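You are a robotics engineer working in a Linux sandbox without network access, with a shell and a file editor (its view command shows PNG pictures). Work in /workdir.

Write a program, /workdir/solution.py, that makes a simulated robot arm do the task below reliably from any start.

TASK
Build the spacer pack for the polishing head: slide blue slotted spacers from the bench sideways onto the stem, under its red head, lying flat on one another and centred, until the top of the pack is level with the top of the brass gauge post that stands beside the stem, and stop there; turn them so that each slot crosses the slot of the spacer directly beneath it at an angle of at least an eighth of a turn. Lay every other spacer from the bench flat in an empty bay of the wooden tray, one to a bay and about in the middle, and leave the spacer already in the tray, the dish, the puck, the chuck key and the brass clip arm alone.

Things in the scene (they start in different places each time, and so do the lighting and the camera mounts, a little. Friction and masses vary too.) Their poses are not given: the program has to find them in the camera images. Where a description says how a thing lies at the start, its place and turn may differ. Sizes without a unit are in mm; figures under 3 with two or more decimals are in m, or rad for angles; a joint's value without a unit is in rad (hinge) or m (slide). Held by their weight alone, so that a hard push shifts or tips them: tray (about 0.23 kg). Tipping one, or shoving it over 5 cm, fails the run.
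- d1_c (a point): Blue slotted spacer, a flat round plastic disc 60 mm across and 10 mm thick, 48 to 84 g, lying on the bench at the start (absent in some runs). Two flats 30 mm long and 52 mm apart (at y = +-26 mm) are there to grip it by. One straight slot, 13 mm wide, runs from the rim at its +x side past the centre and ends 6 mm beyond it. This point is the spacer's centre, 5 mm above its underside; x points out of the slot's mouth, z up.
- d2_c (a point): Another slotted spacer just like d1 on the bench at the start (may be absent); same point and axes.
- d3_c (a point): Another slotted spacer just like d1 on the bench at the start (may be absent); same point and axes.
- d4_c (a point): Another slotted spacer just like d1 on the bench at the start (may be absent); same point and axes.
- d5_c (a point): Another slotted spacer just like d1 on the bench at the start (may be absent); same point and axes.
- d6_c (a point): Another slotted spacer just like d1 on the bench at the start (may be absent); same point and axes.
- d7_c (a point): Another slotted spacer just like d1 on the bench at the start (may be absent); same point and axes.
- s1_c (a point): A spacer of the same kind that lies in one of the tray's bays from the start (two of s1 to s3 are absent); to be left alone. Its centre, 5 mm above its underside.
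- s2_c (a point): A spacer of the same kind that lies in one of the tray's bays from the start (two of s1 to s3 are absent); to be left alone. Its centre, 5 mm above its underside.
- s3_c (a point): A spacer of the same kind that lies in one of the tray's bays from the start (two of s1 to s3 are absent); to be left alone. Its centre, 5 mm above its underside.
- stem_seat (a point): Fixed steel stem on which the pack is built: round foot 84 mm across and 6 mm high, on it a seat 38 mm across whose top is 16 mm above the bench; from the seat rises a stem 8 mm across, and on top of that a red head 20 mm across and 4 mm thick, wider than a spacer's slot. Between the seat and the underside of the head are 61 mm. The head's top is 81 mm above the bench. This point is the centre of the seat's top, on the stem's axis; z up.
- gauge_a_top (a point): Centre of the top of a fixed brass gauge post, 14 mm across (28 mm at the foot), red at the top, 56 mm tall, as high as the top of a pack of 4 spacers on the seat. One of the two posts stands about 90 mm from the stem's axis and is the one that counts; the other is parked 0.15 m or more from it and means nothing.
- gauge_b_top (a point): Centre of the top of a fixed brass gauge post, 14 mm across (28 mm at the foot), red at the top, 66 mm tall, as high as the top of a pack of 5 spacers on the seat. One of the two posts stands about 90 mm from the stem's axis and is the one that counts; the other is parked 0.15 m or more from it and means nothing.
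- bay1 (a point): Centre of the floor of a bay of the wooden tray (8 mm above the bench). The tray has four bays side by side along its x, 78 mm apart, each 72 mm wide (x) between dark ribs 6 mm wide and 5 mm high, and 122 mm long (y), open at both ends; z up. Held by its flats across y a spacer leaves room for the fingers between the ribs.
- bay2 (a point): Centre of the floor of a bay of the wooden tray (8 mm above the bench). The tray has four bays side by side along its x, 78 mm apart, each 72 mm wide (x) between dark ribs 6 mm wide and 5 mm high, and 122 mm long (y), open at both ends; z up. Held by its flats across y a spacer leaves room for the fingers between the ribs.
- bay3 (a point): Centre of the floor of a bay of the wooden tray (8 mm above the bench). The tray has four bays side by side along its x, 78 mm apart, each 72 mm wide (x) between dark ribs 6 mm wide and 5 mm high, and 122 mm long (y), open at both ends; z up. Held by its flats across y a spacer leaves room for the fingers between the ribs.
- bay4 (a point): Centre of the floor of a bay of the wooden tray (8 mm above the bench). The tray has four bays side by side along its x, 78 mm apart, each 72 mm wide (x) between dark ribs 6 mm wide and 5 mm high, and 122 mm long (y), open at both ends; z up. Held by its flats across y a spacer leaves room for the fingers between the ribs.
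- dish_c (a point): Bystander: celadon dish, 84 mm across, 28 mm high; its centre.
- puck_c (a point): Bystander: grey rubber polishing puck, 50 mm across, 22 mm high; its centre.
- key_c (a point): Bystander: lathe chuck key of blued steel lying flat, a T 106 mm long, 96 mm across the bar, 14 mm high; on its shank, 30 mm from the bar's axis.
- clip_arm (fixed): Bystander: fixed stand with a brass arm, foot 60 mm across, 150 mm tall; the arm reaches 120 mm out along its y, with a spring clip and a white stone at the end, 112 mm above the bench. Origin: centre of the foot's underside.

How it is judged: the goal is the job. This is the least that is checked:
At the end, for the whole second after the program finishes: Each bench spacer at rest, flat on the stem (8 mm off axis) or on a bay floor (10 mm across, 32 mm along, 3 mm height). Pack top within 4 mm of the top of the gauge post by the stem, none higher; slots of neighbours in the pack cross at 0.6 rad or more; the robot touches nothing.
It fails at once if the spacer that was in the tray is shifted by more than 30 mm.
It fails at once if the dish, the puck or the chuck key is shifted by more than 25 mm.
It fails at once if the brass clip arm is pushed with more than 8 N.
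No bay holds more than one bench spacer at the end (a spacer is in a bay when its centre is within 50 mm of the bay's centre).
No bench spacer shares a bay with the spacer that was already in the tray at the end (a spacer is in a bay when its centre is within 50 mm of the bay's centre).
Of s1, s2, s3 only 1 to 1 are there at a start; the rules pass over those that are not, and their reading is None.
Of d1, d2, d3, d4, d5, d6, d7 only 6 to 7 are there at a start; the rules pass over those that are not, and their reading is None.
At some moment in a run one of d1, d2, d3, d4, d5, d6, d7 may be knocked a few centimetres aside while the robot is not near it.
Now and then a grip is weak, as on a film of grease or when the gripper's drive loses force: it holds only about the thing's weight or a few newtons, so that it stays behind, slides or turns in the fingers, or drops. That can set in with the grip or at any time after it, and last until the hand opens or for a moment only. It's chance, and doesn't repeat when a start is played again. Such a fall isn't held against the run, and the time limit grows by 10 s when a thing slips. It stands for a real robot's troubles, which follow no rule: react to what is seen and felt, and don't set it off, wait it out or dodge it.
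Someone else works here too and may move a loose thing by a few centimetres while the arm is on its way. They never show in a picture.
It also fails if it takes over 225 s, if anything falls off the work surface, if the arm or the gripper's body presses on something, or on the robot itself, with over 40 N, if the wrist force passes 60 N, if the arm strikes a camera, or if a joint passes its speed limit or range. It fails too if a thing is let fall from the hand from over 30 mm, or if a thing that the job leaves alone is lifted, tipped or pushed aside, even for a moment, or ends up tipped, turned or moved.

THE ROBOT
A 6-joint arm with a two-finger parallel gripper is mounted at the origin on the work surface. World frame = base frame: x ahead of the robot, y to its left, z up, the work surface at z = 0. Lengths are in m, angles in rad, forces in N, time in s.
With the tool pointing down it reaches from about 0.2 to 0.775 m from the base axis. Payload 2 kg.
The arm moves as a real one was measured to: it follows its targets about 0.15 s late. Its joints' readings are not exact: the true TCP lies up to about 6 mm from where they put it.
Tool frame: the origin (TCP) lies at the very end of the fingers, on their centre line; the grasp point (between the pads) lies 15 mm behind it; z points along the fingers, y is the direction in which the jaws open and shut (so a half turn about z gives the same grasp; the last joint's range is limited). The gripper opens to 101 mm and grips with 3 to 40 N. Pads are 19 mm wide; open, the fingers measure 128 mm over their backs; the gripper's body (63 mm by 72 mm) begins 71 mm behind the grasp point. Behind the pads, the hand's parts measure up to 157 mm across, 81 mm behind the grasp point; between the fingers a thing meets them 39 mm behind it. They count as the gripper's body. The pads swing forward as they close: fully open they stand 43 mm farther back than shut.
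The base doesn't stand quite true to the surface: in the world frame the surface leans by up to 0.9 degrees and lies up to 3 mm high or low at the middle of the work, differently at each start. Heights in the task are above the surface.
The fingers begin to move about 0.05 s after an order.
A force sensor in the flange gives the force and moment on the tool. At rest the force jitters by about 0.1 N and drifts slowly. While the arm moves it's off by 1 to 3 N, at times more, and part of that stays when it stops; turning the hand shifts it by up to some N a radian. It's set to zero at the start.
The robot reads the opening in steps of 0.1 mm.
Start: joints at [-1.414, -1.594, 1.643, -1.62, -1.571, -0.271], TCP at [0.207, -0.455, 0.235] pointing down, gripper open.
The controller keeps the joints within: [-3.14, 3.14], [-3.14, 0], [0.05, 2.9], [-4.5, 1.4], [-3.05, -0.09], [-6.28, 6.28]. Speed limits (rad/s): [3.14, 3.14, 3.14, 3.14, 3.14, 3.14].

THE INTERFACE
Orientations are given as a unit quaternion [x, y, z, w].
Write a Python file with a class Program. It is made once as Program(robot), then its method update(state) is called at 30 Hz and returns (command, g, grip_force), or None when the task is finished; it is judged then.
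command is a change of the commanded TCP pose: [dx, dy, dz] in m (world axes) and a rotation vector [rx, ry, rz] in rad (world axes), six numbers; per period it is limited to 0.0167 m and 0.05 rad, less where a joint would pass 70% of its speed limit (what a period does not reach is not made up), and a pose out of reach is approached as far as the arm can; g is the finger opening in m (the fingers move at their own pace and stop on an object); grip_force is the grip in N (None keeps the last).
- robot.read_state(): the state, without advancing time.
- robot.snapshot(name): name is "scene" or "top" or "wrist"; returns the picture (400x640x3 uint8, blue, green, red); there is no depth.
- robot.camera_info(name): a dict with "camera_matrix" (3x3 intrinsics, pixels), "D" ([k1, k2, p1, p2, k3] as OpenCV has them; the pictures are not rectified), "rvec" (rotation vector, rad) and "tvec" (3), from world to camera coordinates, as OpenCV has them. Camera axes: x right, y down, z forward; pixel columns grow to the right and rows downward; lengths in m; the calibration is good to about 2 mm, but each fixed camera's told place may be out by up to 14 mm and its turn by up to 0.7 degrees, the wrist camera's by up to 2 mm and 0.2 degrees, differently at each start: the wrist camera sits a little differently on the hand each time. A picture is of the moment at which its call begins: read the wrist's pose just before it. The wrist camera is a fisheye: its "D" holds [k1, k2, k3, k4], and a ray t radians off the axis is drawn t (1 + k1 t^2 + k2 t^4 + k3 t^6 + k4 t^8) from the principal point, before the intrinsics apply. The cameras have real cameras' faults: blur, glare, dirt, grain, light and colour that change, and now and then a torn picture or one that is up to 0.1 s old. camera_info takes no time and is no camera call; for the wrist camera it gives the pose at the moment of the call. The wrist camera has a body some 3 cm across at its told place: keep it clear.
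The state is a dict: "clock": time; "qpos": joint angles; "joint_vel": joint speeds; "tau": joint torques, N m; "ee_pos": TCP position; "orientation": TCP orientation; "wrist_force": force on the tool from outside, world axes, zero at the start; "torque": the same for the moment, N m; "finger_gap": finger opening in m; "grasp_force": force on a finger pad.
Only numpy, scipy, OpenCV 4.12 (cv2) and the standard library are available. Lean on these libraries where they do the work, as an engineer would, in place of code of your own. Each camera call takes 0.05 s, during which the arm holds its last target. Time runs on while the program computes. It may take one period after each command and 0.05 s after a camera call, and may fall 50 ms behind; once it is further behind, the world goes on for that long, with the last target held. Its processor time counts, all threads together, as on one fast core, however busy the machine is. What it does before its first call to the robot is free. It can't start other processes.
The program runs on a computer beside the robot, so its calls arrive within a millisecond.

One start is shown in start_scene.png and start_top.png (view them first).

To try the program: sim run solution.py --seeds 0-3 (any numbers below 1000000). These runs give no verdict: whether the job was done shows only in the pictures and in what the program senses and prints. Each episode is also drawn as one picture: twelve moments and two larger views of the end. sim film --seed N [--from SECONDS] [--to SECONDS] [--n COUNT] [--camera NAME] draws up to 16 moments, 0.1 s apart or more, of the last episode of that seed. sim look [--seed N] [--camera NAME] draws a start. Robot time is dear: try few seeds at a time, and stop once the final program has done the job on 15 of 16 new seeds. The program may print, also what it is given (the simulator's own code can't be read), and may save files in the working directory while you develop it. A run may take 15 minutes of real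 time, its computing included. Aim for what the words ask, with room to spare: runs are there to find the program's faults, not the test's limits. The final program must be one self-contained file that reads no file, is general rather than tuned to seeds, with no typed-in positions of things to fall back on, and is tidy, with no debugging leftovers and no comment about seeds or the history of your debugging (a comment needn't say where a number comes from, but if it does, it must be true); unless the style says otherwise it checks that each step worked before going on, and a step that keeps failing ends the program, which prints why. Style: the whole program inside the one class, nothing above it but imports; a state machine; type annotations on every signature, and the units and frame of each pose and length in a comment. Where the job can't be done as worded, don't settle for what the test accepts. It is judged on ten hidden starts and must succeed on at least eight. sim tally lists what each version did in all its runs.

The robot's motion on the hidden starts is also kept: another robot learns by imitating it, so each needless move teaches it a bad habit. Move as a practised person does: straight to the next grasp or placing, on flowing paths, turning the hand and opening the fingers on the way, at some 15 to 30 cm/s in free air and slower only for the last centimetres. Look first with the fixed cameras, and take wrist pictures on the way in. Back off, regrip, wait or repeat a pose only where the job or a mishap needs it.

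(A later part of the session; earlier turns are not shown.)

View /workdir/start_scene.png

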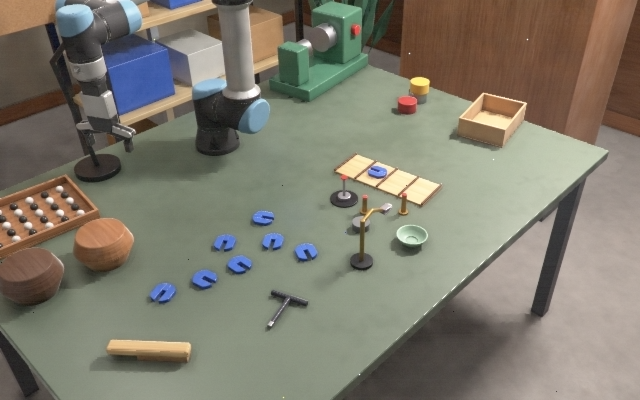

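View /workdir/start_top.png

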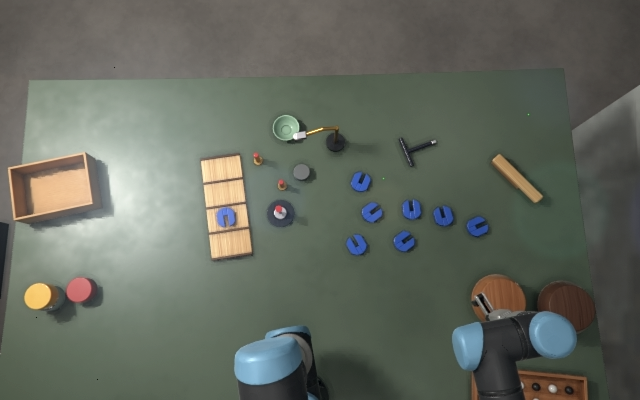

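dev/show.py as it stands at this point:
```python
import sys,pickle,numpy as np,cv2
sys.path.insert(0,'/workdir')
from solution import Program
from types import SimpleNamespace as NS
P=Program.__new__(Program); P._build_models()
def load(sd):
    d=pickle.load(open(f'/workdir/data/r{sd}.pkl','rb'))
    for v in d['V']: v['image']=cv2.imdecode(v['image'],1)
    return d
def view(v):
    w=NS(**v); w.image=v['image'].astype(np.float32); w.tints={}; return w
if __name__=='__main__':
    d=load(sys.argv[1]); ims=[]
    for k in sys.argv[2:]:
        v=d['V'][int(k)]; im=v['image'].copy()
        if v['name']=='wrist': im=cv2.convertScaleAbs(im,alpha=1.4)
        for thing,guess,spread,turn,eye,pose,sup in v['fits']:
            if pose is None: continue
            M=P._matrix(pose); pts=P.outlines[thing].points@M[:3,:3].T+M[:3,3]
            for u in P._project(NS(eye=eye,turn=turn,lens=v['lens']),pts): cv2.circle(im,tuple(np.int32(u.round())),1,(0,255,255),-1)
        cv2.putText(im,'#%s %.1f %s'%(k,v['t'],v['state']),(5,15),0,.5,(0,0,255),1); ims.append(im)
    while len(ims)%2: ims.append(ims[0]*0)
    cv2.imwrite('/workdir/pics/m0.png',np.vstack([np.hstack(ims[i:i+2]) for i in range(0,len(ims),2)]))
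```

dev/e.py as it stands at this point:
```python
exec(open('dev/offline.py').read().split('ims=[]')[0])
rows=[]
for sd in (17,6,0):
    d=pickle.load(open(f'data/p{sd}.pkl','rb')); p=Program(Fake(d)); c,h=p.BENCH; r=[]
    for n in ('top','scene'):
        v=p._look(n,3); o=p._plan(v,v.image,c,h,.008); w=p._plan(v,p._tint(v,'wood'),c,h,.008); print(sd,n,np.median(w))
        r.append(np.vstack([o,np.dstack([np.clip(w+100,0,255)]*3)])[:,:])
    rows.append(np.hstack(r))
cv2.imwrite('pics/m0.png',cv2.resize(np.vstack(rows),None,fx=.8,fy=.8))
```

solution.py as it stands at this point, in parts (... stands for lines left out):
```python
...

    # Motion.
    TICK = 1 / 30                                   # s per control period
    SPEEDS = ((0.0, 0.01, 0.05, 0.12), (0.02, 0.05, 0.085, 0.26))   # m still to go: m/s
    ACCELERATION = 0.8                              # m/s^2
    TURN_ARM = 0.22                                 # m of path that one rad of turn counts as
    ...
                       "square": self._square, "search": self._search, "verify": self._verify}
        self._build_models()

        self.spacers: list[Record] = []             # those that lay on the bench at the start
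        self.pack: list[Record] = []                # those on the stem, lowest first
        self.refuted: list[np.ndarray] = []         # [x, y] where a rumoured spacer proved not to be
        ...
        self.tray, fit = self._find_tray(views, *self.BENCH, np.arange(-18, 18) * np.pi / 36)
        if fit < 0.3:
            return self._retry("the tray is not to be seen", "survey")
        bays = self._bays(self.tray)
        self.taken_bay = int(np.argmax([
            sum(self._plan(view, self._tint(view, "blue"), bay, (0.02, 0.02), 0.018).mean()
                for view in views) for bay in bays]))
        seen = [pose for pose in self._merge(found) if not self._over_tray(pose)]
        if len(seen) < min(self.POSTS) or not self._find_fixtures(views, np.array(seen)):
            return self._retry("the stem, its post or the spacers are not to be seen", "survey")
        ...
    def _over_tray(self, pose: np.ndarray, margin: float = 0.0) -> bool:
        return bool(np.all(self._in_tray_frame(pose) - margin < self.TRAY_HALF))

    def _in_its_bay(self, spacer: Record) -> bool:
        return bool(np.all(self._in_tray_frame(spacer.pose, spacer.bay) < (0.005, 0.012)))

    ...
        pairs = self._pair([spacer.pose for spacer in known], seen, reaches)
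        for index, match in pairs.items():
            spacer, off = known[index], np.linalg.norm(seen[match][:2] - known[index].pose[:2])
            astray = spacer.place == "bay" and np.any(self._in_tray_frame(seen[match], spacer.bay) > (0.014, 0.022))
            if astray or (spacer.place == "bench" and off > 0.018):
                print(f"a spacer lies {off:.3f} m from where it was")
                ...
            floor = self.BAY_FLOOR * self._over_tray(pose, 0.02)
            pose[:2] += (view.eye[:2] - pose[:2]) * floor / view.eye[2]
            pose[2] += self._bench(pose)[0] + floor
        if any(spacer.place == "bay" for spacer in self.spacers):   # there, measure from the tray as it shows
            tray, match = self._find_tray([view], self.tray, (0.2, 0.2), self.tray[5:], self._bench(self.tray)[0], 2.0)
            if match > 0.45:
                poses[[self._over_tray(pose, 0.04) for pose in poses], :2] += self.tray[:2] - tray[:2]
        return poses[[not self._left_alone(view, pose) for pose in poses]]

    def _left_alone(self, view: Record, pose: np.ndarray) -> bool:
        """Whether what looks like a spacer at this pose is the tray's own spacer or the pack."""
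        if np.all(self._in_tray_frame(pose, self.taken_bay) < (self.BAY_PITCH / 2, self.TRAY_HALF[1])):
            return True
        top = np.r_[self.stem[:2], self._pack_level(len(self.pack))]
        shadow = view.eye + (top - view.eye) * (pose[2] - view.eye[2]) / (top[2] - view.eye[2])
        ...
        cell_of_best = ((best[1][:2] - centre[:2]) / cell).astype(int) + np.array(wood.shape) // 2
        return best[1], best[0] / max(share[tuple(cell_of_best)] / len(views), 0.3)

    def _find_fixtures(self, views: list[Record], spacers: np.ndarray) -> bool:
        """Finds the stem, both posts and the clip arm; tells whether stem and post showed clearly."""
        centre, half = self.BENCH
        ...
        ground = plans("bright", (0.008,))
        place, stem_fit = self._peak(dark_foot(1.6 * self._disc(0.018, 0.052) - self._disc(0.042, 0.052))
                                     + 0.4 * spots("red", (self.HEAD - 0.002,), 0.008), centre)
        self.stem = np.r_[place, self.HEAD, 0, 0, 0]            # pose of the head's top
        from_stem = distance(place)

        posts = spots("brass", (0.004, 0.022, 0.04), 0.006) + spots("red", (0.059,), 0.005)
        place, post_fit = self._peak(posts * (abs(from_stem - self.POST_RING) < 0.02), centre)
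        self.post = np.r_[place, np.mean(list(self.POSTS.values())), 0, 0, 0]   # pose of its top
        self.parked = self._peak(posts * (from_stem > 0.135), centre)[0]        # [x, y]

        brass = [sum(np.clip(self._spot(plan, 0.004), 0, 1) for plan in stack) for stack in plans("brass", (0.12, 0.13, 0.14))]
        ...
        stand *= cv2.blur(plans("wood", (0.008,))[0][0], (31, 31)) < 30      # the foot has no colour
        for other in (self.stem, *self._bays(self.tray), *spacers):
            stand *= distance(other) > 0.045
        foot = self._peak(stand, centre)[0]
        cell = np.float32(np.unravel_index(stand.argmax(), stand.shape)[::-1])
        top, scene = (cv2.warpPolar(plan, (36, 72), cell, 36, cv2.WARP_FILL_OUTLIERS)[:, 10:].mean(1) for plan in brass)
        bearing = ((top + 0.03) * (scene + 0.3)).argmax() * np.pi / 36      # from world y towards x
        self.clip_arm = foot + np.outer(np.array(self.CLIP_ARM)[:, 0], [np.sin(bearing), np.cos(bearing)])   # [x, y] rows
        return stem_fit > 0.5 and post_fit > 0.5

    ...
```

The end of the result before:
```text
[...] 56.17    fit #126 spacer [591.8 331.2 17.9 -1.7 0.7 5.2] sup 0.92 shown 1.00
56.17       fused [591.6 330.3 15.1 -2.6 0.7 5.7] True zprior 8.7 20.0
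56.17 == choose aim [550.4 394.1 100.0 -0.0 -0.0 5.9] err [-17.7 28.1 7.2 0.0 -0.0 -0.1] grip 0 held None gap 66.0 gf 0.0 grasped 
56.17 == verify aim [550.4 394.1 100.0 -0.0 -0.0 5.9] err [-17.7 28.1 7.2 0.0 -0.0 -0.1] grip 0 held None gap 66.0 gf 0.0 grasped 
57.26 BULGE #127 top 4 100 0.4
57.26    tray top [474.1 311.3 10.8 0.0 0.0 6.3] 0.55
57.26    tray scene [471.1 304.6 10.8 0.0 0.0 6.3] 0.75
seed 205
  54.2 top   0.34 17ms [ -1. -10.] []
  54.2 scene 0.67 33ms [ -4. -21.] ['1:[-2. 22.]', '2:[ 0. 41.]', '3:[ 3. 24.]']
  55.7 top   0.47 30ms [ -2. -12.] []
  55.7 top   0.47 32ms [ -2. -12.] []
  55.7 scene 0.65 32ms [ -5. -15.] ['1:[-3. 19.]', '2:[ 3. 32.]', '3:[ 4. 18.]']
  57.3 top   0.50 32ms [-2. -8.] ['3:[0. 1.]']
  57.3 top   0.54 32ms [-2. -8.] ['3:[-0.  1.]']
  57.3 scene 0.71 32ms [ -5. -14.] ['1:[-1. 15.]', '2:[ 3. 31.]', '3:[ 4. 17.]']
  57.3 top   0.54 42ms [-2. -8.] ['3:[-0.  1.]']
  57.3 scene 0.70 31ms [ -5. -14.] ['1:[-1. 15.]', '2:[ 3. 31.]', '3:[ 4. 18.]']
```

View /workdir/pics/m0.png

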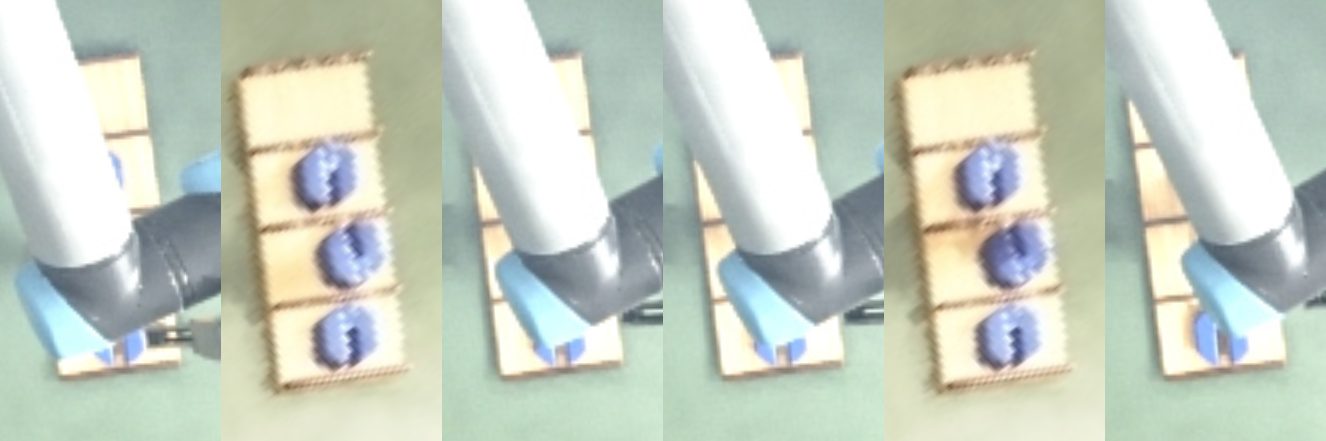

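```bash
cd /workdir && cat > dev/tr.py <<'EOF'
import sys,time; sys.path.insert(0,'/workdir/dev')
from show import *
np.set_printoptions(precision=0,suppress=True,linewidth=200)
for sd in sys.argv[1:]:
    d=load(sd); T=d['tray']; P.tray=T; R=P._matrix(T)[:2,:2]
    w=view(d['V'][0]); pose,m=P._find_tray([w],T,(0.21,0.21),T[5:],0,2.0)
    ps=[p for p in P._find_spacers(w,T,(0.2,0.1),0.018,0.7) if P._over_tray(p)]
    rel=(ps[0][:2]-pose[:2])@R; own=T[:2]+R@rel; out={'top':[],'scene':[]}
    for v in [v for v in d['V'] if v['name']!='wrist' and v['state'] in('release','verify')][-8:]:
        w=view(v); ps=np.array([p for p in P._find_spacers(w,*P.BENCH,T[2]+0.01) if P._over_tray(p)]).reshape(-1,6)
        mine=np.abs(((ps[:,:2]-own)@R)[:,0])<0.035
        for p in ps[~mine]:
            o=(p[:2]+(own-ps[mine][0,:2] if mine.any() else 0)-P._bays(T))@R; k=np.abs(o[:,0]).argmin(); out[v['name']].append('%s%s'%(o[k]*1e3,'' if mine.any() else '?'))
    print(sd,'%.2f'%m,rel*1e3,out)
EOF
python3 dev/tr.py 0 3 4 5 110 113 137 200 201 202 203 204 205
```

```text
0 1.60 [40. -3.] {'top': ['[ 6. -2.]', '[ 4. -3.]', '[ 6. -2.]', '[ 3. -0.]', '[ 6. -2.]', '[ 3. -0.]', '[ 6. -2.]'], 'scene': ['[ 6. -2.]', '[-2.  2.]', '[ 6. -2.]', '[-2. -1.]', '[ 6. -5.]']}
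3 1.54 [-41.  13.] {'top': ['[-3. -2.]?'], 'scene': ['[ 3. -5.]', '[ 3. -5.]', '[-1.  3.]', '[ 3. -5.]', '[2. 2.]']}
4 1.95 [-38.  13.] {'top': ['[2. 0.]', '[ 5. -0.]', '[2. 0.]', '[ 5. -0.]', '[2. 0.]', '[ 5. -0.]', '[2. 0.]', '[ 5. -0.]'], 'scene': ['[ 8. -2.]?', '[5. 1.]', '[12. -2.]', '[-2.  1.]', '[5. 1.]', '[10.  0.]', '[-2.  1.]', '[5. 1.]', '[10.  0.]']}
5 2.13 [-39.  -6.] {'top': ['[-2. -2.]', '[-1. -1.]', '[-2. -2.]', '[-1. -1.]', '[-2. -2.]', '[-1. -1.]', '[-2. -2.]'], 'scene': ['[1. 0.]', '[-1. -1.]', '[1. 0.]', '[-1. -1.]', '[1. 0.]']}
110 1.56 [-118.   10.] {'top': [], 'scene': ['[-7. 10.]', '[-7. 10.]']}
113 1.20 [-36.  -7.] {'top': ['[5. 4.]', '[2. 2.]', '[2. 2.]', '[2. 2.]'], 'scene': ['[ 1. -1.]', '[5. 4.]', '[ 1. -1.]', '[2. 5.]', '[ 1. -1.]', '[2. 5.]']}
137 1.93 [-115.   -7.] {'top': ['[-2. -4.]?', '[-4. -6.]?', '[-2. -4.]?', '[-4. -6.]?', '[-2. -4.]?', '[-4. -4.]?', '[-2. -4.]?'], 'scene': ['[-2. -4.]?', '[ 1. -4.]', '[ 3. -1.]', '[ 1. -4.]', '[ 3. -1.]']}
200 2.05 [-118.   -3.] {'top': ['[-5.  1.]?', '[2. 1.]', '[2. 1.]', '[ 5. -1.]'], 'scene': ['[-1.  6.]', '[-3.  1.]', '[-4.  6.]', '[-3.  1.]', '[-4.  6.]']}
201 1.36 [38.  4.] {'top': ['[4. 3.]', '[4. 3.]', '[4. 3.]', '[4. 3.]'], 'scene': ['[7. 1.]', '[5. 1.]', '[7. 1.]', '[5. 1.]', '[7. 1.]']}
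202 1.90 [37.  2.] {'top': [], 'scene': ['[1. 2.]', '[ 6. -0.]']}
203 1.61 [-118.  -13.] {'top': ['[-5.  1.]?', '[-5.  1.]?', '[-5.  1.]?'], 'scene': ['[  1. -10.]?', '[  3. -11.]?', '[  3. -11.]?']}
204 1.86 [-117.  -10.] {'top': ['[2. 1.]', '[ 0. -6.]?', '[ 0. -6.]?', '[ 0. -6.]?'], 'scene': ['[4. 1.]', '[4. 1.]', '[4. 1.]', '[ 4. -1.]', '[ 4. -1.]']}
205 1.79 [38. 18.] {'top': ['[-2. -7.]?', '[-2. -7.]?', '[-2. -7.]?'], 'scene': ['[-8.  5.]', '[-0.  4.]', '[-5.  2.]', '[-0.  4.]', '[-5.  2.]', '[-0.  4.]']}
```

```bash
cd /workdir && cat > /tmp/e.py <<'EOF'
exec(open('dev/ed.py').read())
between('''        if any(spacer.place == "bay" for spacer in self.spacers):   # there''','''        return poses[[not''','''        own = [pose for pose in poses if self._in_taken_bay(pose)]
        if own and self.resident is not None:       # the tray's own spacer shows the camera's error there
            error = own[0][:2] - self.tray[:2] - self._matrix(self.tray)[:2, :2] @ self.resident
            poses[[self._over_tray(pose, 0.04) for pose in poses], :2] -= error
''')
rep('''        if np.all(self._in_tray_frame(pose, self.taken_bay) < (self.BAY_PITCH / 2, self.TRAY_HALF[1])):
            return True''','''        if self._in_taken_bay(pose):
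            return True''')
rep('''    def _in_its_bay(''','''    def _in_taken_bay(self, pose: np.ndarray) -> bool:
        return bool(np.all(self._in_tray_frame(pose, self.taken_bay) < (self.BAY_PITCH / 2, self.TRAY_HALF[1])))

    def _in_its_bay(''')
rep('(0.014, 0.022))','(0.017, 0.021))')
between('''        bays = self._bays(self.tray)
        self.taken_bay''','''        seen = [pose for pose in self._merge(found)''','''        self._find_resident(views)
''')
rep('''    def _find_fixtures(''','''    def _find_resident(self, views: list[Record]) -> None:
        """Finds the bay that holds the tray's own spacer and, from above, where in the tray it lies."""
        bays, top = self._bays(self.tray), self.BAY_FLOOR + self.THICK
        self.taken_bay = int(np.argmax([
            sum(self._plan(view, self._tint(view, "blue"), bay, (0.02, 0.02), top).mean() for view in views)
            for bay in bays]))
        tray = self._find_tray(views[:1], self.tray, (0.2, 0.2), self.tray[5:], 0.0, 2.0)[0]
        for pose in self._find_spacers(views[0], bays[self.taken_bay], (0.07, 0.08), top, 0.7):
            if self._in_taken_bay(pose):
                self.resident = (pose[:2] - tray[:2]) @ self._matrix(tray)[:2, :2]

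    def _find_fixtures(''')
rep('(0.02, 0.05, 0.085, 0.26))','(0.02, 0.05, 0.085, 0.25))')
rep('''        self.spacers: list[Record] = [] ''','''        self.stem = np.zeros(6)                     # pose of the top of the stem's head
        self.post = np.zeros(6)                     # pose of the top of the post that counts, roughly
        self.parked = np.zeros(2)                   # [x, y] of the other post
        self.tray = np.zeros(6)                     # pose of the middle of the tray's floor
        self.taken_bay = -1                         # the bay of the tray's own spacer
        self.resident: np.ndarray | None = None     # that spacer's [x, y] in the tray's frame
        self.clip_arm = np.zeros((0, 2))            # [x, y] of each piece in CLIP_ARM
        self.clutter = np.zeros((0, 2))             # [x, y] of spots taken up by other things
        self.spacers: list[Record] = [] ''')
rep('''        self.stem = np.r_[place, self.HEAD, 0, 0, 0]            # pose of the head's top''','''        self.stem = np.r_[place, self.HEAD, 0, 0, 0]''')
rep('''0, 0, 0]   # pose of its top''','''0, 0, 0]''')
rep('''centre)[0]        # [x, y]''','''centre)[0]''')
rep('''np.cos(bearing)])   # [x, y] rows''','''np.cos(bearing)])''')
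save()
EOF
python3 /tmp/e.py; sed -n 1,560p solution.py
```

```bash
cd /workdir && awk 'length>120{print FNR": "$0}' solution.py; python3 -m pyflakes solution.py 2>&1 | head
```

```text
from collections import Counter, deque
from itertools import product
from types import SimpleNamespace as Record
from typing import Any, Callable, Generator

import cv2
import numpy as np
from scipy.optimize import linear_sum_assignment
from scipy.spatial.distance import cdist
from scipy.spatial.transform import Rotation


class Program:
    """Builds the spacer pack on the stem and lays the other spacers in the tray.

    Lengths are in m, angles in rad, forces in N and times in s. Positions are in the world
    (robot base) frame unless a comment says otherwise. A "pose" is [x, y, z, roll, pitch, yaw].
    The arm is steered by the "grip frame": the frame that a well gripped spacer has (origin at
    its centre, x out of its slot, z up). A "plan" is a picture redrawn on a level plane, with
    rows along world x and columns along world y.

    Each state is a generator that yields once per control period and returns the next state.
    """

    Step = Generator[None, None, str]

    # Things (m).
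    RADIUS, FLATS, THICK = 0.030, 0.052, 0.010      # spacer
    SLOT, SLOT_END = 0.013, 0.006                   # slot's width, and its end beyond the centre
    SEAT, HEAD = 0.016, 0.081                       # tops of seat and head above the bench
    POSTS = {4: 0.056, 5: 0.066}                    # spacers in the pack: height of the post
    POST_FOOT = 0.006                               # top of a post's foot above the bench
    POST_RING = 0.090                               # from the stem's axis to the post that counts
    BAY_PITCH, BAY_FLOOR = 0.078, 0.008             # along the tray's x; above the bench
    TRAY_HALF = (0.159, 0.061)                      # half sizes along the tray's x and y
    CLIP_ARM = ((0.0, 0.012, 0.0, 0.155), (0.025, 0.012, 0.14, 0.157), (0.045, 0.012, 0.14, 0.157),
                (0.067, 0.012, 0.125, 0.147), (0.088, 0.016, 0.1, 0.13), (0.105, 0.016, 0.1, 0.125),
                (0.120, 0.016, 0.1, 0.125))         # way out from the pole, radius, bottom, top

    UP = np.array([0.0, 0.0, 1.0, 0.0, 0.0, 0.0])   # one metre upward, as a change of pose

    # Hand.
    LEAN = 0.175                                    # rad back: keeps the camera above the clip arm
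    FINGERTIP = (-0.0015, 0.0, -0.001)              # m, grip frame: middle of the fingers' ends
    PAD = 0.009                                     # m from there to their front and back corners
    SOLE = 0.0025                                   # m from their lowest corner to a spacer's underside
    SPREAD, SQUEEZE = 0.014, 0.004                  # m of opening over and under a spacer's width
    GRIP = 18.0                                     # N
    OUTLINE = ((235, 222), (262, 222), (272, 290), (320, 345), (368, 290), (378, 222), (405, 222),
               (430, 226), (445, 272), (505, 280), (505, 335), (465, 400), (175, 400), (135, 335),
               (135, 280), (195, 272), (210, 226))  # px: what the fingers hide in a wrist picture

    # Motion.
    TICK = 1 / 30                                   # s per control period
    SPEEDS = ((0.0, 0.01, 0.05, 0.12), (0.02, 0.05, 0.085, 0.25))   # m still to go: m/s
    ACCELERATION = 0.8                              # m/s^2
    TURN_ARM = 0.22                                 # m of path that one rad of turn counts as
    SMOOTHING = 0.04                                # s, each of two lags on the steered pose
    NEAREST = 0.35                                  # m from the base axis to which the hand withdraws
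    ENTRY = 0.060                                   # m before the stem's axis where a slide begins
    HOVER = 0.0065                                  # m above its rest at which a spacer arrives
    CROSSING = 1.15                                 # rad: least angle between neighbouring slots
    CREEP = {"spacer": 0.014, "fingers": 0.009}     # m/s while feeling for contact with these
    TOUCH, BUMP = 2.0, 9.0                          # N: setting down; striking something
    TRIES = 5                                       # failures of one kind with one spacer

    # Vision.
    CELL = 0.0025                                   # m per cell of a plan
    BENCH = (np.array([0.5, 0.0]), (0.375, 0.65))   # m: centre and half sizes of the area searched
    EXPOSURE = 0.05                                 # s that a picture takes
    SHUTTER = ((0.1, 0.2), (0.2, 0.4))              # m still to go: s between wrist pictures
    BULGE = 0.0045                                  # m that a spacer may seem to stick out of the pack
    KNOWN = 0.0015                                  # m: standard error of a height known well enough
    RANGE_ERROR = 0.02                              # share by which a fit misjudges the distance
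    MEMORY = 7                                      # earlier sightings kept of a thing
    FLAT = np.array([0.01, 0.01, 0.008, 0.01, 0.01, 0.3])       # pose spread of a level thing
    ASKEW = np.array([0.01, 0.01, 0.012, 0.15, 0.15, 0.3])      # pose spread of a fallen spacer

    def __init__(self, robot: Any) -> None:
        cv2.setNumThreads(1)
        self.robot = robot
        self.states = {"survey": self._survey, "choose": self._choose, "reach": self._reach,
                       "feel": self._feel, "grasp": self._grasp, "thread": self._thread,
                       "stow": self._stow, "set_aside": self._set_aside, "drag": self._drag,
                       "lower": self._lower, "release": self._release, "recover": self._recover,
                       "square": self._square, "search": self._search, "verify": self._verify}
        self._build_models()

        self.stem = np.zeros(6)                     # pose of the top of the stem's head
        self.post = np.zeros(6)                     # pose of the top of the post that counts, roughly
        self.parked = np.zeros(2)                   # [x, y] of the other post
        self.tray = np.zeros(6)                     # pose of the middle of the tray's floor
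        self.taken_bay = -1                         # the bay of the tray's own spacer
        self.resident: np.ndarray | None = None     # that spacer's [x, y] in the tray's frame
        self.clip_arm = np.zeros((0, 2))            # [x, y] of each piece in CLIP_ARM
        self.clutter = np.zeros((0, 2))             # [x, y] of spots taken up by other things
        self.spacers: list[Record] = []             # those that lay on the bench at the start
        self.pack: list[Record] = []                # those on the stem, lowest first
        self.refuted: list[np.ndarray] = []         # [x, y] where a rumoured spacer proved not to be
        self.target: Record | None = None           # the one being fetched or carried
        self.held: np.ndarray | None = None         # its pose in the grip frame while gripped
        self.grasped = Record()                     # how it was taken, see _grasp
        self.grip = Record()                        # the grip chosen for it, see _best_grip
        self.bulge = (0.0, 0.0)                     # see _pack_bulge
        self.job = ""                               # where it goes: "pack", "bay" or "bench"
        self.rest = np.zeros(6)                     # the pose in which it is to lie there
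        self.asides: list[float] = []               # m, grip frame: y at which held spacers appear
        self.shifts = {"top": np.zeros(2), "scene": np.zeros(2)}    # m, added to told places
        self.soundings: list[np.ndarray] = []       # what touch told of the bench, see _bench
        self.head = self._new_track()               # sightings of the stem's head
        self.post_heights: list[float] = []         # m, readings of the post that counts
        self.anchored = False                       # whether the wrist camera has set the map right
        self.failures: Counter[tuple] = Counter()
        self.pictured = -1.0                        # clock at the last wrist picture

        self.now = robot.read_state()
        self.sent = self._tcp(self.now)             # 4x4: the TCP pose the controller aims at
        self.aim = self._pose(self.sent @ np.linalg.inv(self.tool))     # grip frame's pose
        self.lags = [self.aim.copy(), self.aim.copy()]
        self.trail: deque[np.ndarray] = deque([self.aim.copy()], maxlen=5)  # its measured poses
        self.force_zero = np.zeros(3)
        self.opening = self.FLATS + self.SPREAD
        self.pace = np.zeros(6)                     # their rate of change, per s
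        self.period = self.TICK                     # s since the last command
        self.step = self.states["survey"]()

    def update(self, state: dict) -> tuple[np.ndarray, float, float] | None:
        self.period, interval = self.TICK, max(state["clock"] - self.now["clock"], self.TICK)
        self.force_zero += 0.1 * (self.now["wrist_force"] - self.force_zero)
        self.now = state
        self.trail.append(self._pose(self._tcp(state) @ np.linalg.inv(self.tool), self.aim[5]))
        self.pace = (self.trail[-1] - self.trail[-2]) / interval
        while True:
            try:
                next(self.step)
                return self._command(), self.opening, self.GRIP
            except StopIteration as end:
                if end.value == "done":
                    return None
                self.step = self.states[end.value]()

    # ------------------------------------------------------------------ states

    def _survey(self) -> Step:
        """Maps the bench with the fixed cameras."""
        yield
        views = self._look_round(3)
        found = [self._find_spacers(view, *self.BENCH, self.THICK) for view in views]
        pairs = (found[1][:, None, :2] - found[0][None, :, :2]).reshape(-1, 2)
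        pairs = pairs[np.linalg.norm(pairs, axis=1) < 0.08]
        if len(pairs) < 3:
            return self._retry("the fixed cameras do not show the same spacers", "survey")
        alike = cdist(pairs, pairs) < 0.015
        discord = pairs[alike[alike.sum(1).argmax()]].mean(0)       # m, scene less top
        for name, view, rows, share in zip(self.shifts, views, found, (0.35, -0.65)):
            self.shifts[name] += share * discord
            view.eye[:2] += share * discord
            rows[:, :2] += share * discord

        self.tray, fit = self._find_tray(views, *self.BENCH, np.arange(-18, 18) * np.pi / 36)
        if fit < 0.3:
            return self._retry("the tray is not to be seen", "survey")
        self._find_resident(views)
        seen = [pose for pose in self._merge(found) if not self._over_tray(pose)]
        if len(seen) < min(self.POSTS) or not self._find_fixtures(views, np.array(seen)):
            return self._retry("the stem, its post or the spacers are not to be seen", "survey")
        self.spacers = [self._new_spacer(pose) for pose in seen]
        self.clutter = self._find_clutter(views[0])
        return "choose"

    def _choose(self) -> Step:
        """Picks the spacer to fetch next: one with room for the fingers, and on the way."""
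        yield from ()
        loose = [spacer for spacer in self.spacers if spacer.place == "bench"]
        if not loose:
            return "verify"
        if len(self.pack) >= min(self.POSTS) and self._pack_size() is None:
            return self._retry("the post's height is unclear", "search")
        self.job = "pack" if len(self.pack) < (self._pack_size() or max(self.POSTS)) else "bay"
        end = self.stem if self.job == "pack" else self.tray

        def effort(spacer: Record) -> float:
            way = cdist([spacer.pose[:2]], [self.aim[:2], end[:2]])[0] @ (1.0, 0.5)
            return way + self._best_grip(spacer).cost + max(spacer.misses - 1, 0) - 0.5 * spacer.fallen

        self.target = min(loose, key=effort)
        return "reach"

    def _reach(self) -> Step:
        """Brings the open fingers round the target, following it in wrist pictures."""
        spacer, track = self.target, self._new_track()
        grip = self.grip = self._best_grip(spacer)
        self.opening = grip.opening
        self.head = self._new_track()

        def goal() -> np.ndarray:
            return self._grip_pose(spacer, grip)

        def watch(left: float) -> str:
            stale = 0.7 if left > 0.022 else 4.0    # s; close up the fingers may hide the spacer
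            if (left > 0.004 or not self._sure(track, stale)) and self._picture_due(left, spacer.pose):
                view, before = self._look("wrist"), spacer.pose.copy()
                self._sight_stem(view)
                self._sight_spacer(view, spacer, track)
                jump = spacer.pose[:2] - before[:2]
                if not self.anchored and track.sightings:
                    self.anchored = True
                    self._shift_map(jump, spacer)
                elif np.linalg.norm(jump) > 0.006:  # low down, a sidestep could strike the spacer
                    if left < min(0.045, 0.012 + 2 * np.linalg.norm(jump)) or self._best_grip(spacer).kind != grip.kind:
                        return "moved"
            if not self._sure(track, stale):
                return "wait"
            if spacer.bay >= 0 and self._in_its_bay(spacer):
                return "in place"
            return "creep" if left < (0.02 if grip.tight else 0.006 * self._raised(spacer)) else "go"

        around = np.all(np.abs(goal() - self.aim) < (0.008, 0.008, 0.015, 0.05, 0.05, 0.15))
        outcome = yield from self._follow(self._short_route(goal) if around else self._route(goal, 0.08), watch, 0.025)
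        if spacer.rumoured:
            self._settle_rumour(spacer, bool(track.sightings))
        if outcome == "in place":
            spacer.place, spacer.fallen = "bay", False
            return "choose"
        if outcome == "moved":
            return self._retry("the spacer has moved", "reach")
        if outcome != "arrived":
            spacer.misses += 1
            return self._retry(f"reaching for a spacer: {outcome}", "search")
        known = self._bench(spacer.pose)[1] < self.KNOWN
        return "grasp" if known and not spacer.misses and not self._raised(spacer) else "feel"

    def _feel(self) -> Step:
        """Finds by touch the height of what the target lies on, where sight alone is not enough."""
        spacer, raised = self.target, self._raised(self.target)
        heel = self._heel(self.opening, self.aim[4])
        deepest = spacer.pose[2] - self.THICK / 2 - (0.007 + self._dip(spacer) if raised else 0.012) - heel
        if (yield from self._creep_down(deepest, self.CREEP["fingers"])):
            level = self.trail[-1][2] + heel
            spacer.pose[2] = min(level + self.THICK / 2, spacer.pose[2] + 0.002 if raised else np.inf)
            if not raised:
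                self.soundings.append(np.r_[1.0, spacer.pose[:2] - self.BENCH[0], level])
            self._halt(np.r_[self.aim[:2], level + self.SOLE - self._heel(self.grip.width, self.aim[4]), self.aim[3:]])
        elif raised:
            self.aim = self._grip_pose(spacer, self.grip) - (0.001 + self._dip(spacer)) * self.UP
< truncated lines 246-284 >
...def _thread(self) -> Step:
        """Carries the spacer to the stem and slides it on, a little above the pack."""
        heading, first = self._heading(), self._bench(self.stem)[1] > self.KNOWN
        way_in = np.array([np.cos(heading), np.sin(heading), 0.0])
        self.head = self._new_track()

        def goal() -> np.ndarray:
            self.rest = np.r_[self.stem[:2], self._pack_level(len(self.pack)), 0, 0, heading]
            return self._carry_pose(self.rest, self.HOVER + 0.003 * (first and len(self.pack) < 4))

        def watch(left: float) -> str:
            if 0.01 < left < 0.3 and self._picture_due(left):
                view = self._look("wrist")
                if left > 0.07 or self.grasped.askew:   # closer in, the pack blurs its outline
                    self._sight_held(view)
                self._sight_stem(view, True)
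            return self._grip_verdict(self._sure(self.head, 0.7) or left < 0.04)

        if heading == self.aim[5] and not self.failures["carrying a spacer: blocked", id(self.target)]:
            route = self._short_route(goal)
        else:
            route = self._route(goal, 0.105 if first else 0.06, -self.ENTRY * way_in)
        return self._after_carry((yield from self._follow(route, watch, 0.048)), "thread")

    def _stow(self) -> Step:
        """Carries the spacer to the nearest empty bay, to a little above its floor."""
        taken = {self.taken_bay} | {other.bay for other in self.spacers if other.place == "bay"}
        empty = [bay for bay in range(4) if bay not in taken]
        if not empty:
            return self._retry("no bay is empty", "set_aside")
        ways = np.linalg.norm(self._bays(self.tray)[empty] - self.aim[:2], axis=1)
        bay = self.target.bay = empty[int(ways.argmin())]
        self.tray[2] = self._bench(self._bays(self.tray)[bay])[0] + self.BAY_FLOOR
        floor, track = self.tray[2], self._new_track()

        def goal() -> np.ndarray:
            yaw = self.tray[5] - self.grip.turn
            self.rest = np.r_[self._bays(self.tray)[bay], floor + self.THICK / 2, 0, 0, yaw]
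            return self._carry_pose(self.rest, self.HOVER + 0.001)

        def watch(left: float) -> str:
            if 0.01 < left < 0.25 and self._picture_due(left):
                view = self._look("wrist")
                if self.grip.plain:
                    self._sight_held(view)
                self._sight_tray(view, floor, track)
            return self._grip_verdict(self._sure(track, 2.0))

        route = self._route(goal, 0.07)
        return self._after_carry((yield from self._follow(route, watch, 0.02)), "stow")

    def _set_aside(self) -> Step:
        """Carries a badly held spacer to a clear place, to be gripped afresh."""
        self.job, self.target.bay = "bench", -1
        homes = np.array([spacer.home for spacer in self.spacers])
        ways = np.linalg.norm(homes[:, :2] - self.aim[:2], axis=1)
        home = homes[np.argmax(np.minimum(self._room(homes[:, :2]), 0.05) - 0.02 * ways)]
        self.rest = np.r_[home[:2], self._bench(home)[0] + self.THICK / 2, 0, 0, home[5]]
        drooping = 0.025 if self.grasped.askew else 0.0     # m that its rim may hang low

        def goal() -> np.ndarray:
            return self._carry_pose(self.rest, self.HOVER + drooping)

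        def watch(left: float) -> str:
            return "go"

        route = self._route(goal, 0.07 + drooping)
        return self._after_carry((yield from self._follow(route, watch)), "set_aside")

    def _drag(self) -> Step:
        """Draws a leaning or poorly held spacer, barely lifted, to where it can lie flat and free."""
        here = self.target.pose[:2]
        moves = np.array([far * np.array([np.cos(bearing), np.sin(bearing)])
                          for far in np.arange(0, 0.14, 0.015) for bearing in np.arange(24) * np.pi / 12])
        rooms = np.array([self._room(here + share * moves) for share in np.linspace(0.2, 1, 5)])
        cost = np.linalg.norm(moves, axis=1) * (1 + 100 * np.maximum(self.RADIUS - rooms, 0).mean(0))
        move = moves[np.argmin(cost + 20 * np.maximum(0.046 - rooms[-1], 0))]
        lifted = self.aim + (0.008 if self._over_tray(here, self.RADIUS) else 0.002) * self.UP
        yield from self._glide([(lifted, 0.002)], lifted + np.r_[move, 0, 0, 0, 0])
        ground = self._bench(self.aim)[0]
        if (yield from self._creep_down(ground + self.SOLE - self._heel(self.FLATS, self.aim[4]), self.CREEP["fingers"])):
            self._halt(self.trail[-1] + 0.0003 * self.UP)
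        self.target.pose = np.r_[self._held_pose()[:2], ground + self.THICK / 2, 0, 0, self.target.pose[5]]
        return "recover"

    def _lower(self) -> Step:
        """Sets the spacer down until it is felt to bear, and checks the height at which it does."""
        deepest = self._carry_pose(self.rest, -0.012 if self.job == "pack" and self.pack else -0.006)[2]
        if not (yield from self._creep_down(deepest, self.CREEP["spacer"])):
            self.grasped.shaken = True
            return "release"
        self._halt(np.r_[self.aim[:2], self.trail[-1][2] + 0.0002, self.aim[3:]])
        yield from self._settle(0.001)
        under = {"pack": self.SEAT + len(self.pack) * self.THICK, "bay": self.BAY_FLOOR, "bench": 0.0}
        felt = self._held_pose()[2] - under[self.job]       # world z that it would have on the bench
        level, error = self._bench(self.rest)
        miss = felt - self.THICK / 2 - level
        if self.job == "pack" and self.pack and miss < -0.007 and not self.grasped.shaken:
            lost = self.pack.pop()
            lost.place, lost.fallen, lost.pose = "bench", True, self._behind_pack(lost.pose[5])
            return self._retry("the top spacer has come off the pack", "thread")
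        self.grasped.shaken |= abs(miss) > 0.002 + 3 * error
        if not self.grasped.shaken:
            self.soundings.append(np.r_[0.0, self.rest[:2] - self.grasped.pose[:2], felt - self.grasped.pose[2]])
        return "release"

    def _release(self) -> Step:
        """Lets go, and checks that the spacer lies where it should and that the rest still do."""
        spacer = self.target
        spacer.pose = self._held_pose()
        spacer.pose[2:5] = self._pack_level(len(self.pack)) if self.job == "pack" else self.rest[2], 0, 0
        self.held, self.opening = None, self.grip.width + self.SPREAD
        spacer.place, spacer.fallen = "hand", False
        yield
        views = self._look_round()
        yield
        if self.job != "bench" and not self._lies_right(spacer):
            return self._retry("a spacer did not come to lie right", "recover")
        self._rescan(views)
        spacer.place = self.job
        if self.job == "pack":
            self.pack.append(spacer)
        return "choose"

    def _recover(self) -> Step:
        """Opens the hand after losing a spacer, and looks where it went."""
        self.held, self.opening = None, self.FLATS + self.SPREAD
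        self.target.place, self.target.fallen = "bench", True
        yield from self._pause(0.4)
        self._rescan(self._look_round(), self.target)
        return "choose"

    def _square(self) -> Step:
        """Pushes spacers that stick out of the pack back on, with the tips of the shut fingers."""
        yaw, out = self.bulge
        for index in reversed(range(len(self.pack))):
            heading = self.pack[index].pose[5]
            if abs(self._wrap(heading - yaw)) > 0.6:
                continue
            way_in = np.array([np.cos(heading), np.sin(heading), 0.0])
            self.head = self._new_track()

            def goal() -> np.ndarray:
                level = self._pack_level(index) - self.THICK / 2 + 0.0005 - self._heel(0.0, 0.0)
                return np.r_[self.stem[:2] - (self.RADIUS + self.PAD + 0.001) * way_in[:2], level, 0, 0, heading]

            def watch(left: float) -> str:
                if self.trail[-1][2] > self._bench(self.aim)[0] + 0.045:
                    self.opening = 0.0
                if 0.005 < left < 0.2 and self._picture_due(left):
                    self._sight_stem(self._look("wrist"), True)
                return "creep" if left < 0.004 else "go"

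            route = self._route(goal, 0.09, -(out + 0.025) * way_in, 0.0)
            outcome = yield from self._follow(route, watch)
            yield from self._settle(0.0007)
            yield from self._glide([], self.aim - 0.012 * np.r_[way_in, 0, 0, 0])
            if outcome != "arrived":
                return self._retry(f"squaring the pack: {outcome}", "search")
        return "choose"

    def _search(self) -> Step:
        """Draws the hand up and aside, out of the fixed cameras' way, and looks again."""
        self.opening = self.FLATS + self.SPREAD
        yield from self._withdraw(0.18, 0.1)
        yield from self._settle(0.003)
        self._sight_stem(self._look("wrist"))
        self._rescan(self._look_round(), self.target)
        return "choose"

    def _verify(self) -> Step:
        """Lifts the hand clear and checks the whole job."""
        yield from self._withdraw(0.11, 0.06)
        mend = self._check_pack(list(self.shifts))
        if mend in ("square", "choose"):
            return self._retry("the pack has been disturbed", mend)
        self._rescan(self._look_round())
        if any(spacer.place == "bench" for spacer in self.spacers):
            return self._retry("a spacer is out of place", "choose")
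        if len(self.pack) != self._pack_size():
            return self._retry("the pack is short and no spacer is left in sight", "search")
        print(f"done: {len(self.pack)} on the stem, {len(self.spacers) - len(self.pack)} in the tray"
              + ("" if mend == "sound" else "; the last look did not show the pack"))
        return "done"

    def _check_pack(self, cameras: list[str]) -> str:
        """Looks at the pack: "sound", "hidden", or the state that mends it."""
        for name in cameras:
            bulge = self._pack_bulge(self._look(name))
            if bulge is not None and bulge[1] > self.BULGE:
                bulge = self._pack_bulge(self._look(name, 3))
            if bulge is None:
                continue
            self.bulge = yaw, out = bulge
            if out > 0.022 and self._rumour(self._behind_pack(yaw)):    # too far out to stay on
                return "choose"
            return "square" if out > self.BULGE else "sound"
        return "hidden"

    def _retry(self, why: str, state: str) -> str:
        """Counts a failure; gives the state that mends it, or ends the program if it recurs."""
        self.failures[why, id(self.target)] += 1
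        if self.failures[why, id(self.target)] >= self.TRIES:
            print(f"giving up after {self.TRIES} tries: {why}")
            return "done"
        print(f"{self.now['clock']:.1f} s: {why}")
        return state

    def _after_carry(self, outcome: str, again: str) -> str:
        """The state that follows a carry with this outcome."""
        if outcome == "arrived":
            return "lower"
        if outcome == "dropped":
            pose = self.target.pose = self._held_pose()
            if np.linalg.norm(pose[:2] - self.rest[:2]) < self.RADIUS and pose[2] < self.rest[2] + 0.015:
                return "release"
            pose[2:5] = self._bench(pose)[0] + self.THICK / 2, 0, 0
            return self._retry("a spacer slipped out of the fingers", "recover")
        self.grasped.shaken = True
        regrip = outcome == "askew" or self.failures["carrying a spacer: blocked", id(self.target)] > 0
        return self._retry(f"carrying a spacer: {outcome}", "set_aside" if regrip else again)

    def _grip_verdict(self, sure: bool) -> str:
        """Whether a carry may go on, given whether its end has been seen well."""
        if self._half_on():
            return "go"
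        by_its_edge = self.now["finger_gap"] < self.grasped.gap - 0.0012 and self.now["grasp_force"] > self.GRIP / 2
        if self.grasped.askew > 2 or (by_its_edge and self.job == "pack"):
            return "askew"
        return "go" if sure and not self.grasped.askew else "wait"

    def _dropped(self) -> bool:
        """Whether the held spacer is gone; also notes any sign that it has moved in the fingers."""
        if self.held is None:
            return False
        gap = self.now["finger_gap"]
        self.grasped.shaken |= abs(gap - self.grasped.gap) > 0.0004 or self.now["grasp_force"] < self.GRIP / 2
        return self._empty()

    def _empty(self) -> bool:
        """Whether the fingers have shut as far as they were told without meeting anything."""
        return self.now["finger_gap"] < self.grip.width - self.SQUEEZE + 0.001 and self.now["grasp_force"] < 3.0

    # ------------------------------------------------------------------ the map

    def _new_spacer(self, pose: np.ndarray, rumoured: bool = False) -> Record:
        """A spacer on the bench. "home" is a clear place for it; a "rumoured" one has turned up
        during the work and is yet to be seen by the wrist camera."""
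        home = self.spacers[0].home if rumoured else pose
        return Record(pose=pose.copy(), home=home.copy(), place="bench", bay=-1, misses=0,
                      fallen=rumoured, rumoured=rumoured)

    def _behind_pack(self, yaw: float) -> np.ndarray:
        """About where a spacer comes to lie that slides off the pack with its slot at this yaw."""
        place = self.stem[:2] - 0.065 * np.array([np.cos(yaw), np.sin(yaw)])
        return np.r_[place, self._bench(place)[0] + self.THICK, 0, 0, yaw]

    def _shift_map(self, shift: np.ndarray, but: Record | None = None) -> None:
        """Moves all that the fixed cameras gave by [dx, dy], to agree with the wrist camera."""
        loose = [s.pose for s in self.spacers if s.place == "bench" and s is not but]
        for place in (*self.shifts.values(), self.stem, self.post, self.parked, self.tray,
                      *self.clip_arm, *self.clutter, *loose, *(spacer.home for spacer in self.spacers)):
            place[:2] += shift

    def _bench(self, at: np.ndarray) -> tuple[float, float]:
        """World z of the bench under a point, and its standard error.

        The bench is a plane fitted to the soundings: [1, dx, dy, z] for a height felt at (dx, dy)
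        from the middle, and [0, dx, dy, dz] for the rise between where a spacer was taken and set down.
        """
        rows = np.reshape(self.soundings, (-1, 4)) / 0.0006
        covariance = np.linalg.inv(rows[:, :3].T @ rows[:, :3] + np.diag(np.array([0.005, 0.009, 0.009]) ** -2))
        here = np.r_[1.0, at[:2] - self.BENCH[0]]
        return float(here @ covariance @ rows[:, :3].T @ rows[:, 3]), float(np.sqrt(here @ covariance @ here))

    def _expected(self, at: np.ndarray, above: float) -> tuple[float, float]:
        """World z of a point this far above the bench, and how far sight may overrule it."""
```

```text
364:         if (yield from self._creep_down(ground + self.SOLE - self._heel(self.FLATS, self.aim[4]), self.CREEP["fingers"])):
613:         things += [(post, *size) for post in (self.post, self.parked) for size in ((0.007, 0, 0.066), (0.014, 0, self.POST_FOOT))]
1034:         grips = [(0.7 * abs(turn) + 1.2 * lean + 10 * (self.SPREAD - spread + abs(along)) + 50 * rise, turn, lean, spread, along, rise)
1036:                      (0.0, 0.96, -0.96), (0.0, 0.18, 0.36), (self.SPREAD, 0.008), (0.0, 0.007, -0.007, -0.013), (0.0, 0.003))
1209:             rib = inside * np.clip(1.3 - abs((x + self.BAY_PITCH / 2) % self.BAY_PITCH - self.BAY_PITCH / 2) / cell, 0, 1)
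1210:             score = (cv2.filter2D(wood, -1, np.float32((2 * inside - 1) * (depth > -0.02) / inside.sum()), borderType=cv2.BORDER_CONSTANT)
1211:                      + cv2.filter2D(ribs, -1, np.float32(rib / rib.sum() - inside / inside.sum()), borderType=cv2.BORDER_CONSTANT))
1235:             return [np.array([self._plan(view, self._tint(view, tint), centre, half, z) for z in heights]) for view in views]
1258:         brass = [sum(np.clip(self._spot(plan, 0.004), 0, 1) for plan in stack) for stack in plans("brass", (0.12, 0.13, 0.14))]
1317:         return float(self.pack[int(np.argmax(outs))].pose[5]), float(max(outs) - np.clip(np.median(excess), -0.001, 0.002))
1351:             found = shown & (peak >= np.maximum(before, after)) & (peak > max(0.3 * np.percentile(peak[shown], 75), span * 40))
1404:                 misfit = np.einsum("nki,nkij,nkj->nk", poses - mean, np.linalg.inv(covariances + covariance), poses - mean)
1415:         seen = [pose for pose in self._find_spacers(view, spacer.pose, (0.12, 0.12), spacer.pose[2] + self.THICK / 2, 0.7)
1436:         blue, unhidden = (self._plan(view, image, self.stem, half, level) for image in (self._tint(view, "blue"), self.unhidden))
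1442:         count, labels, stats, _ = cv2.connectedComponentsWithStats(cv2.morphologyEx(np.uint8(beside), cv2.MORPH_OPEN, np.ones((3, 3))))
1478:         place, strength = self._peak(self._spot(self._plan(view, self._tint(view, "red"), pose, (0.035, 0.035), pose[2]), radius), pose)
1479:         fit = self._fit(view, thing, np.r_[place, pose[2], 0, 0, 0], np.array([0.005, 0.005, 0.01, 1e-3, 1e-3, 1e-3])) if strength > 0.2 else None
1533:             guesses = [spacer.pose, *self._find_spacers(view, spacer.pose, (0.07, 0.07), spacer.pose[2] + self.THICK / 2, 0.7)]
```

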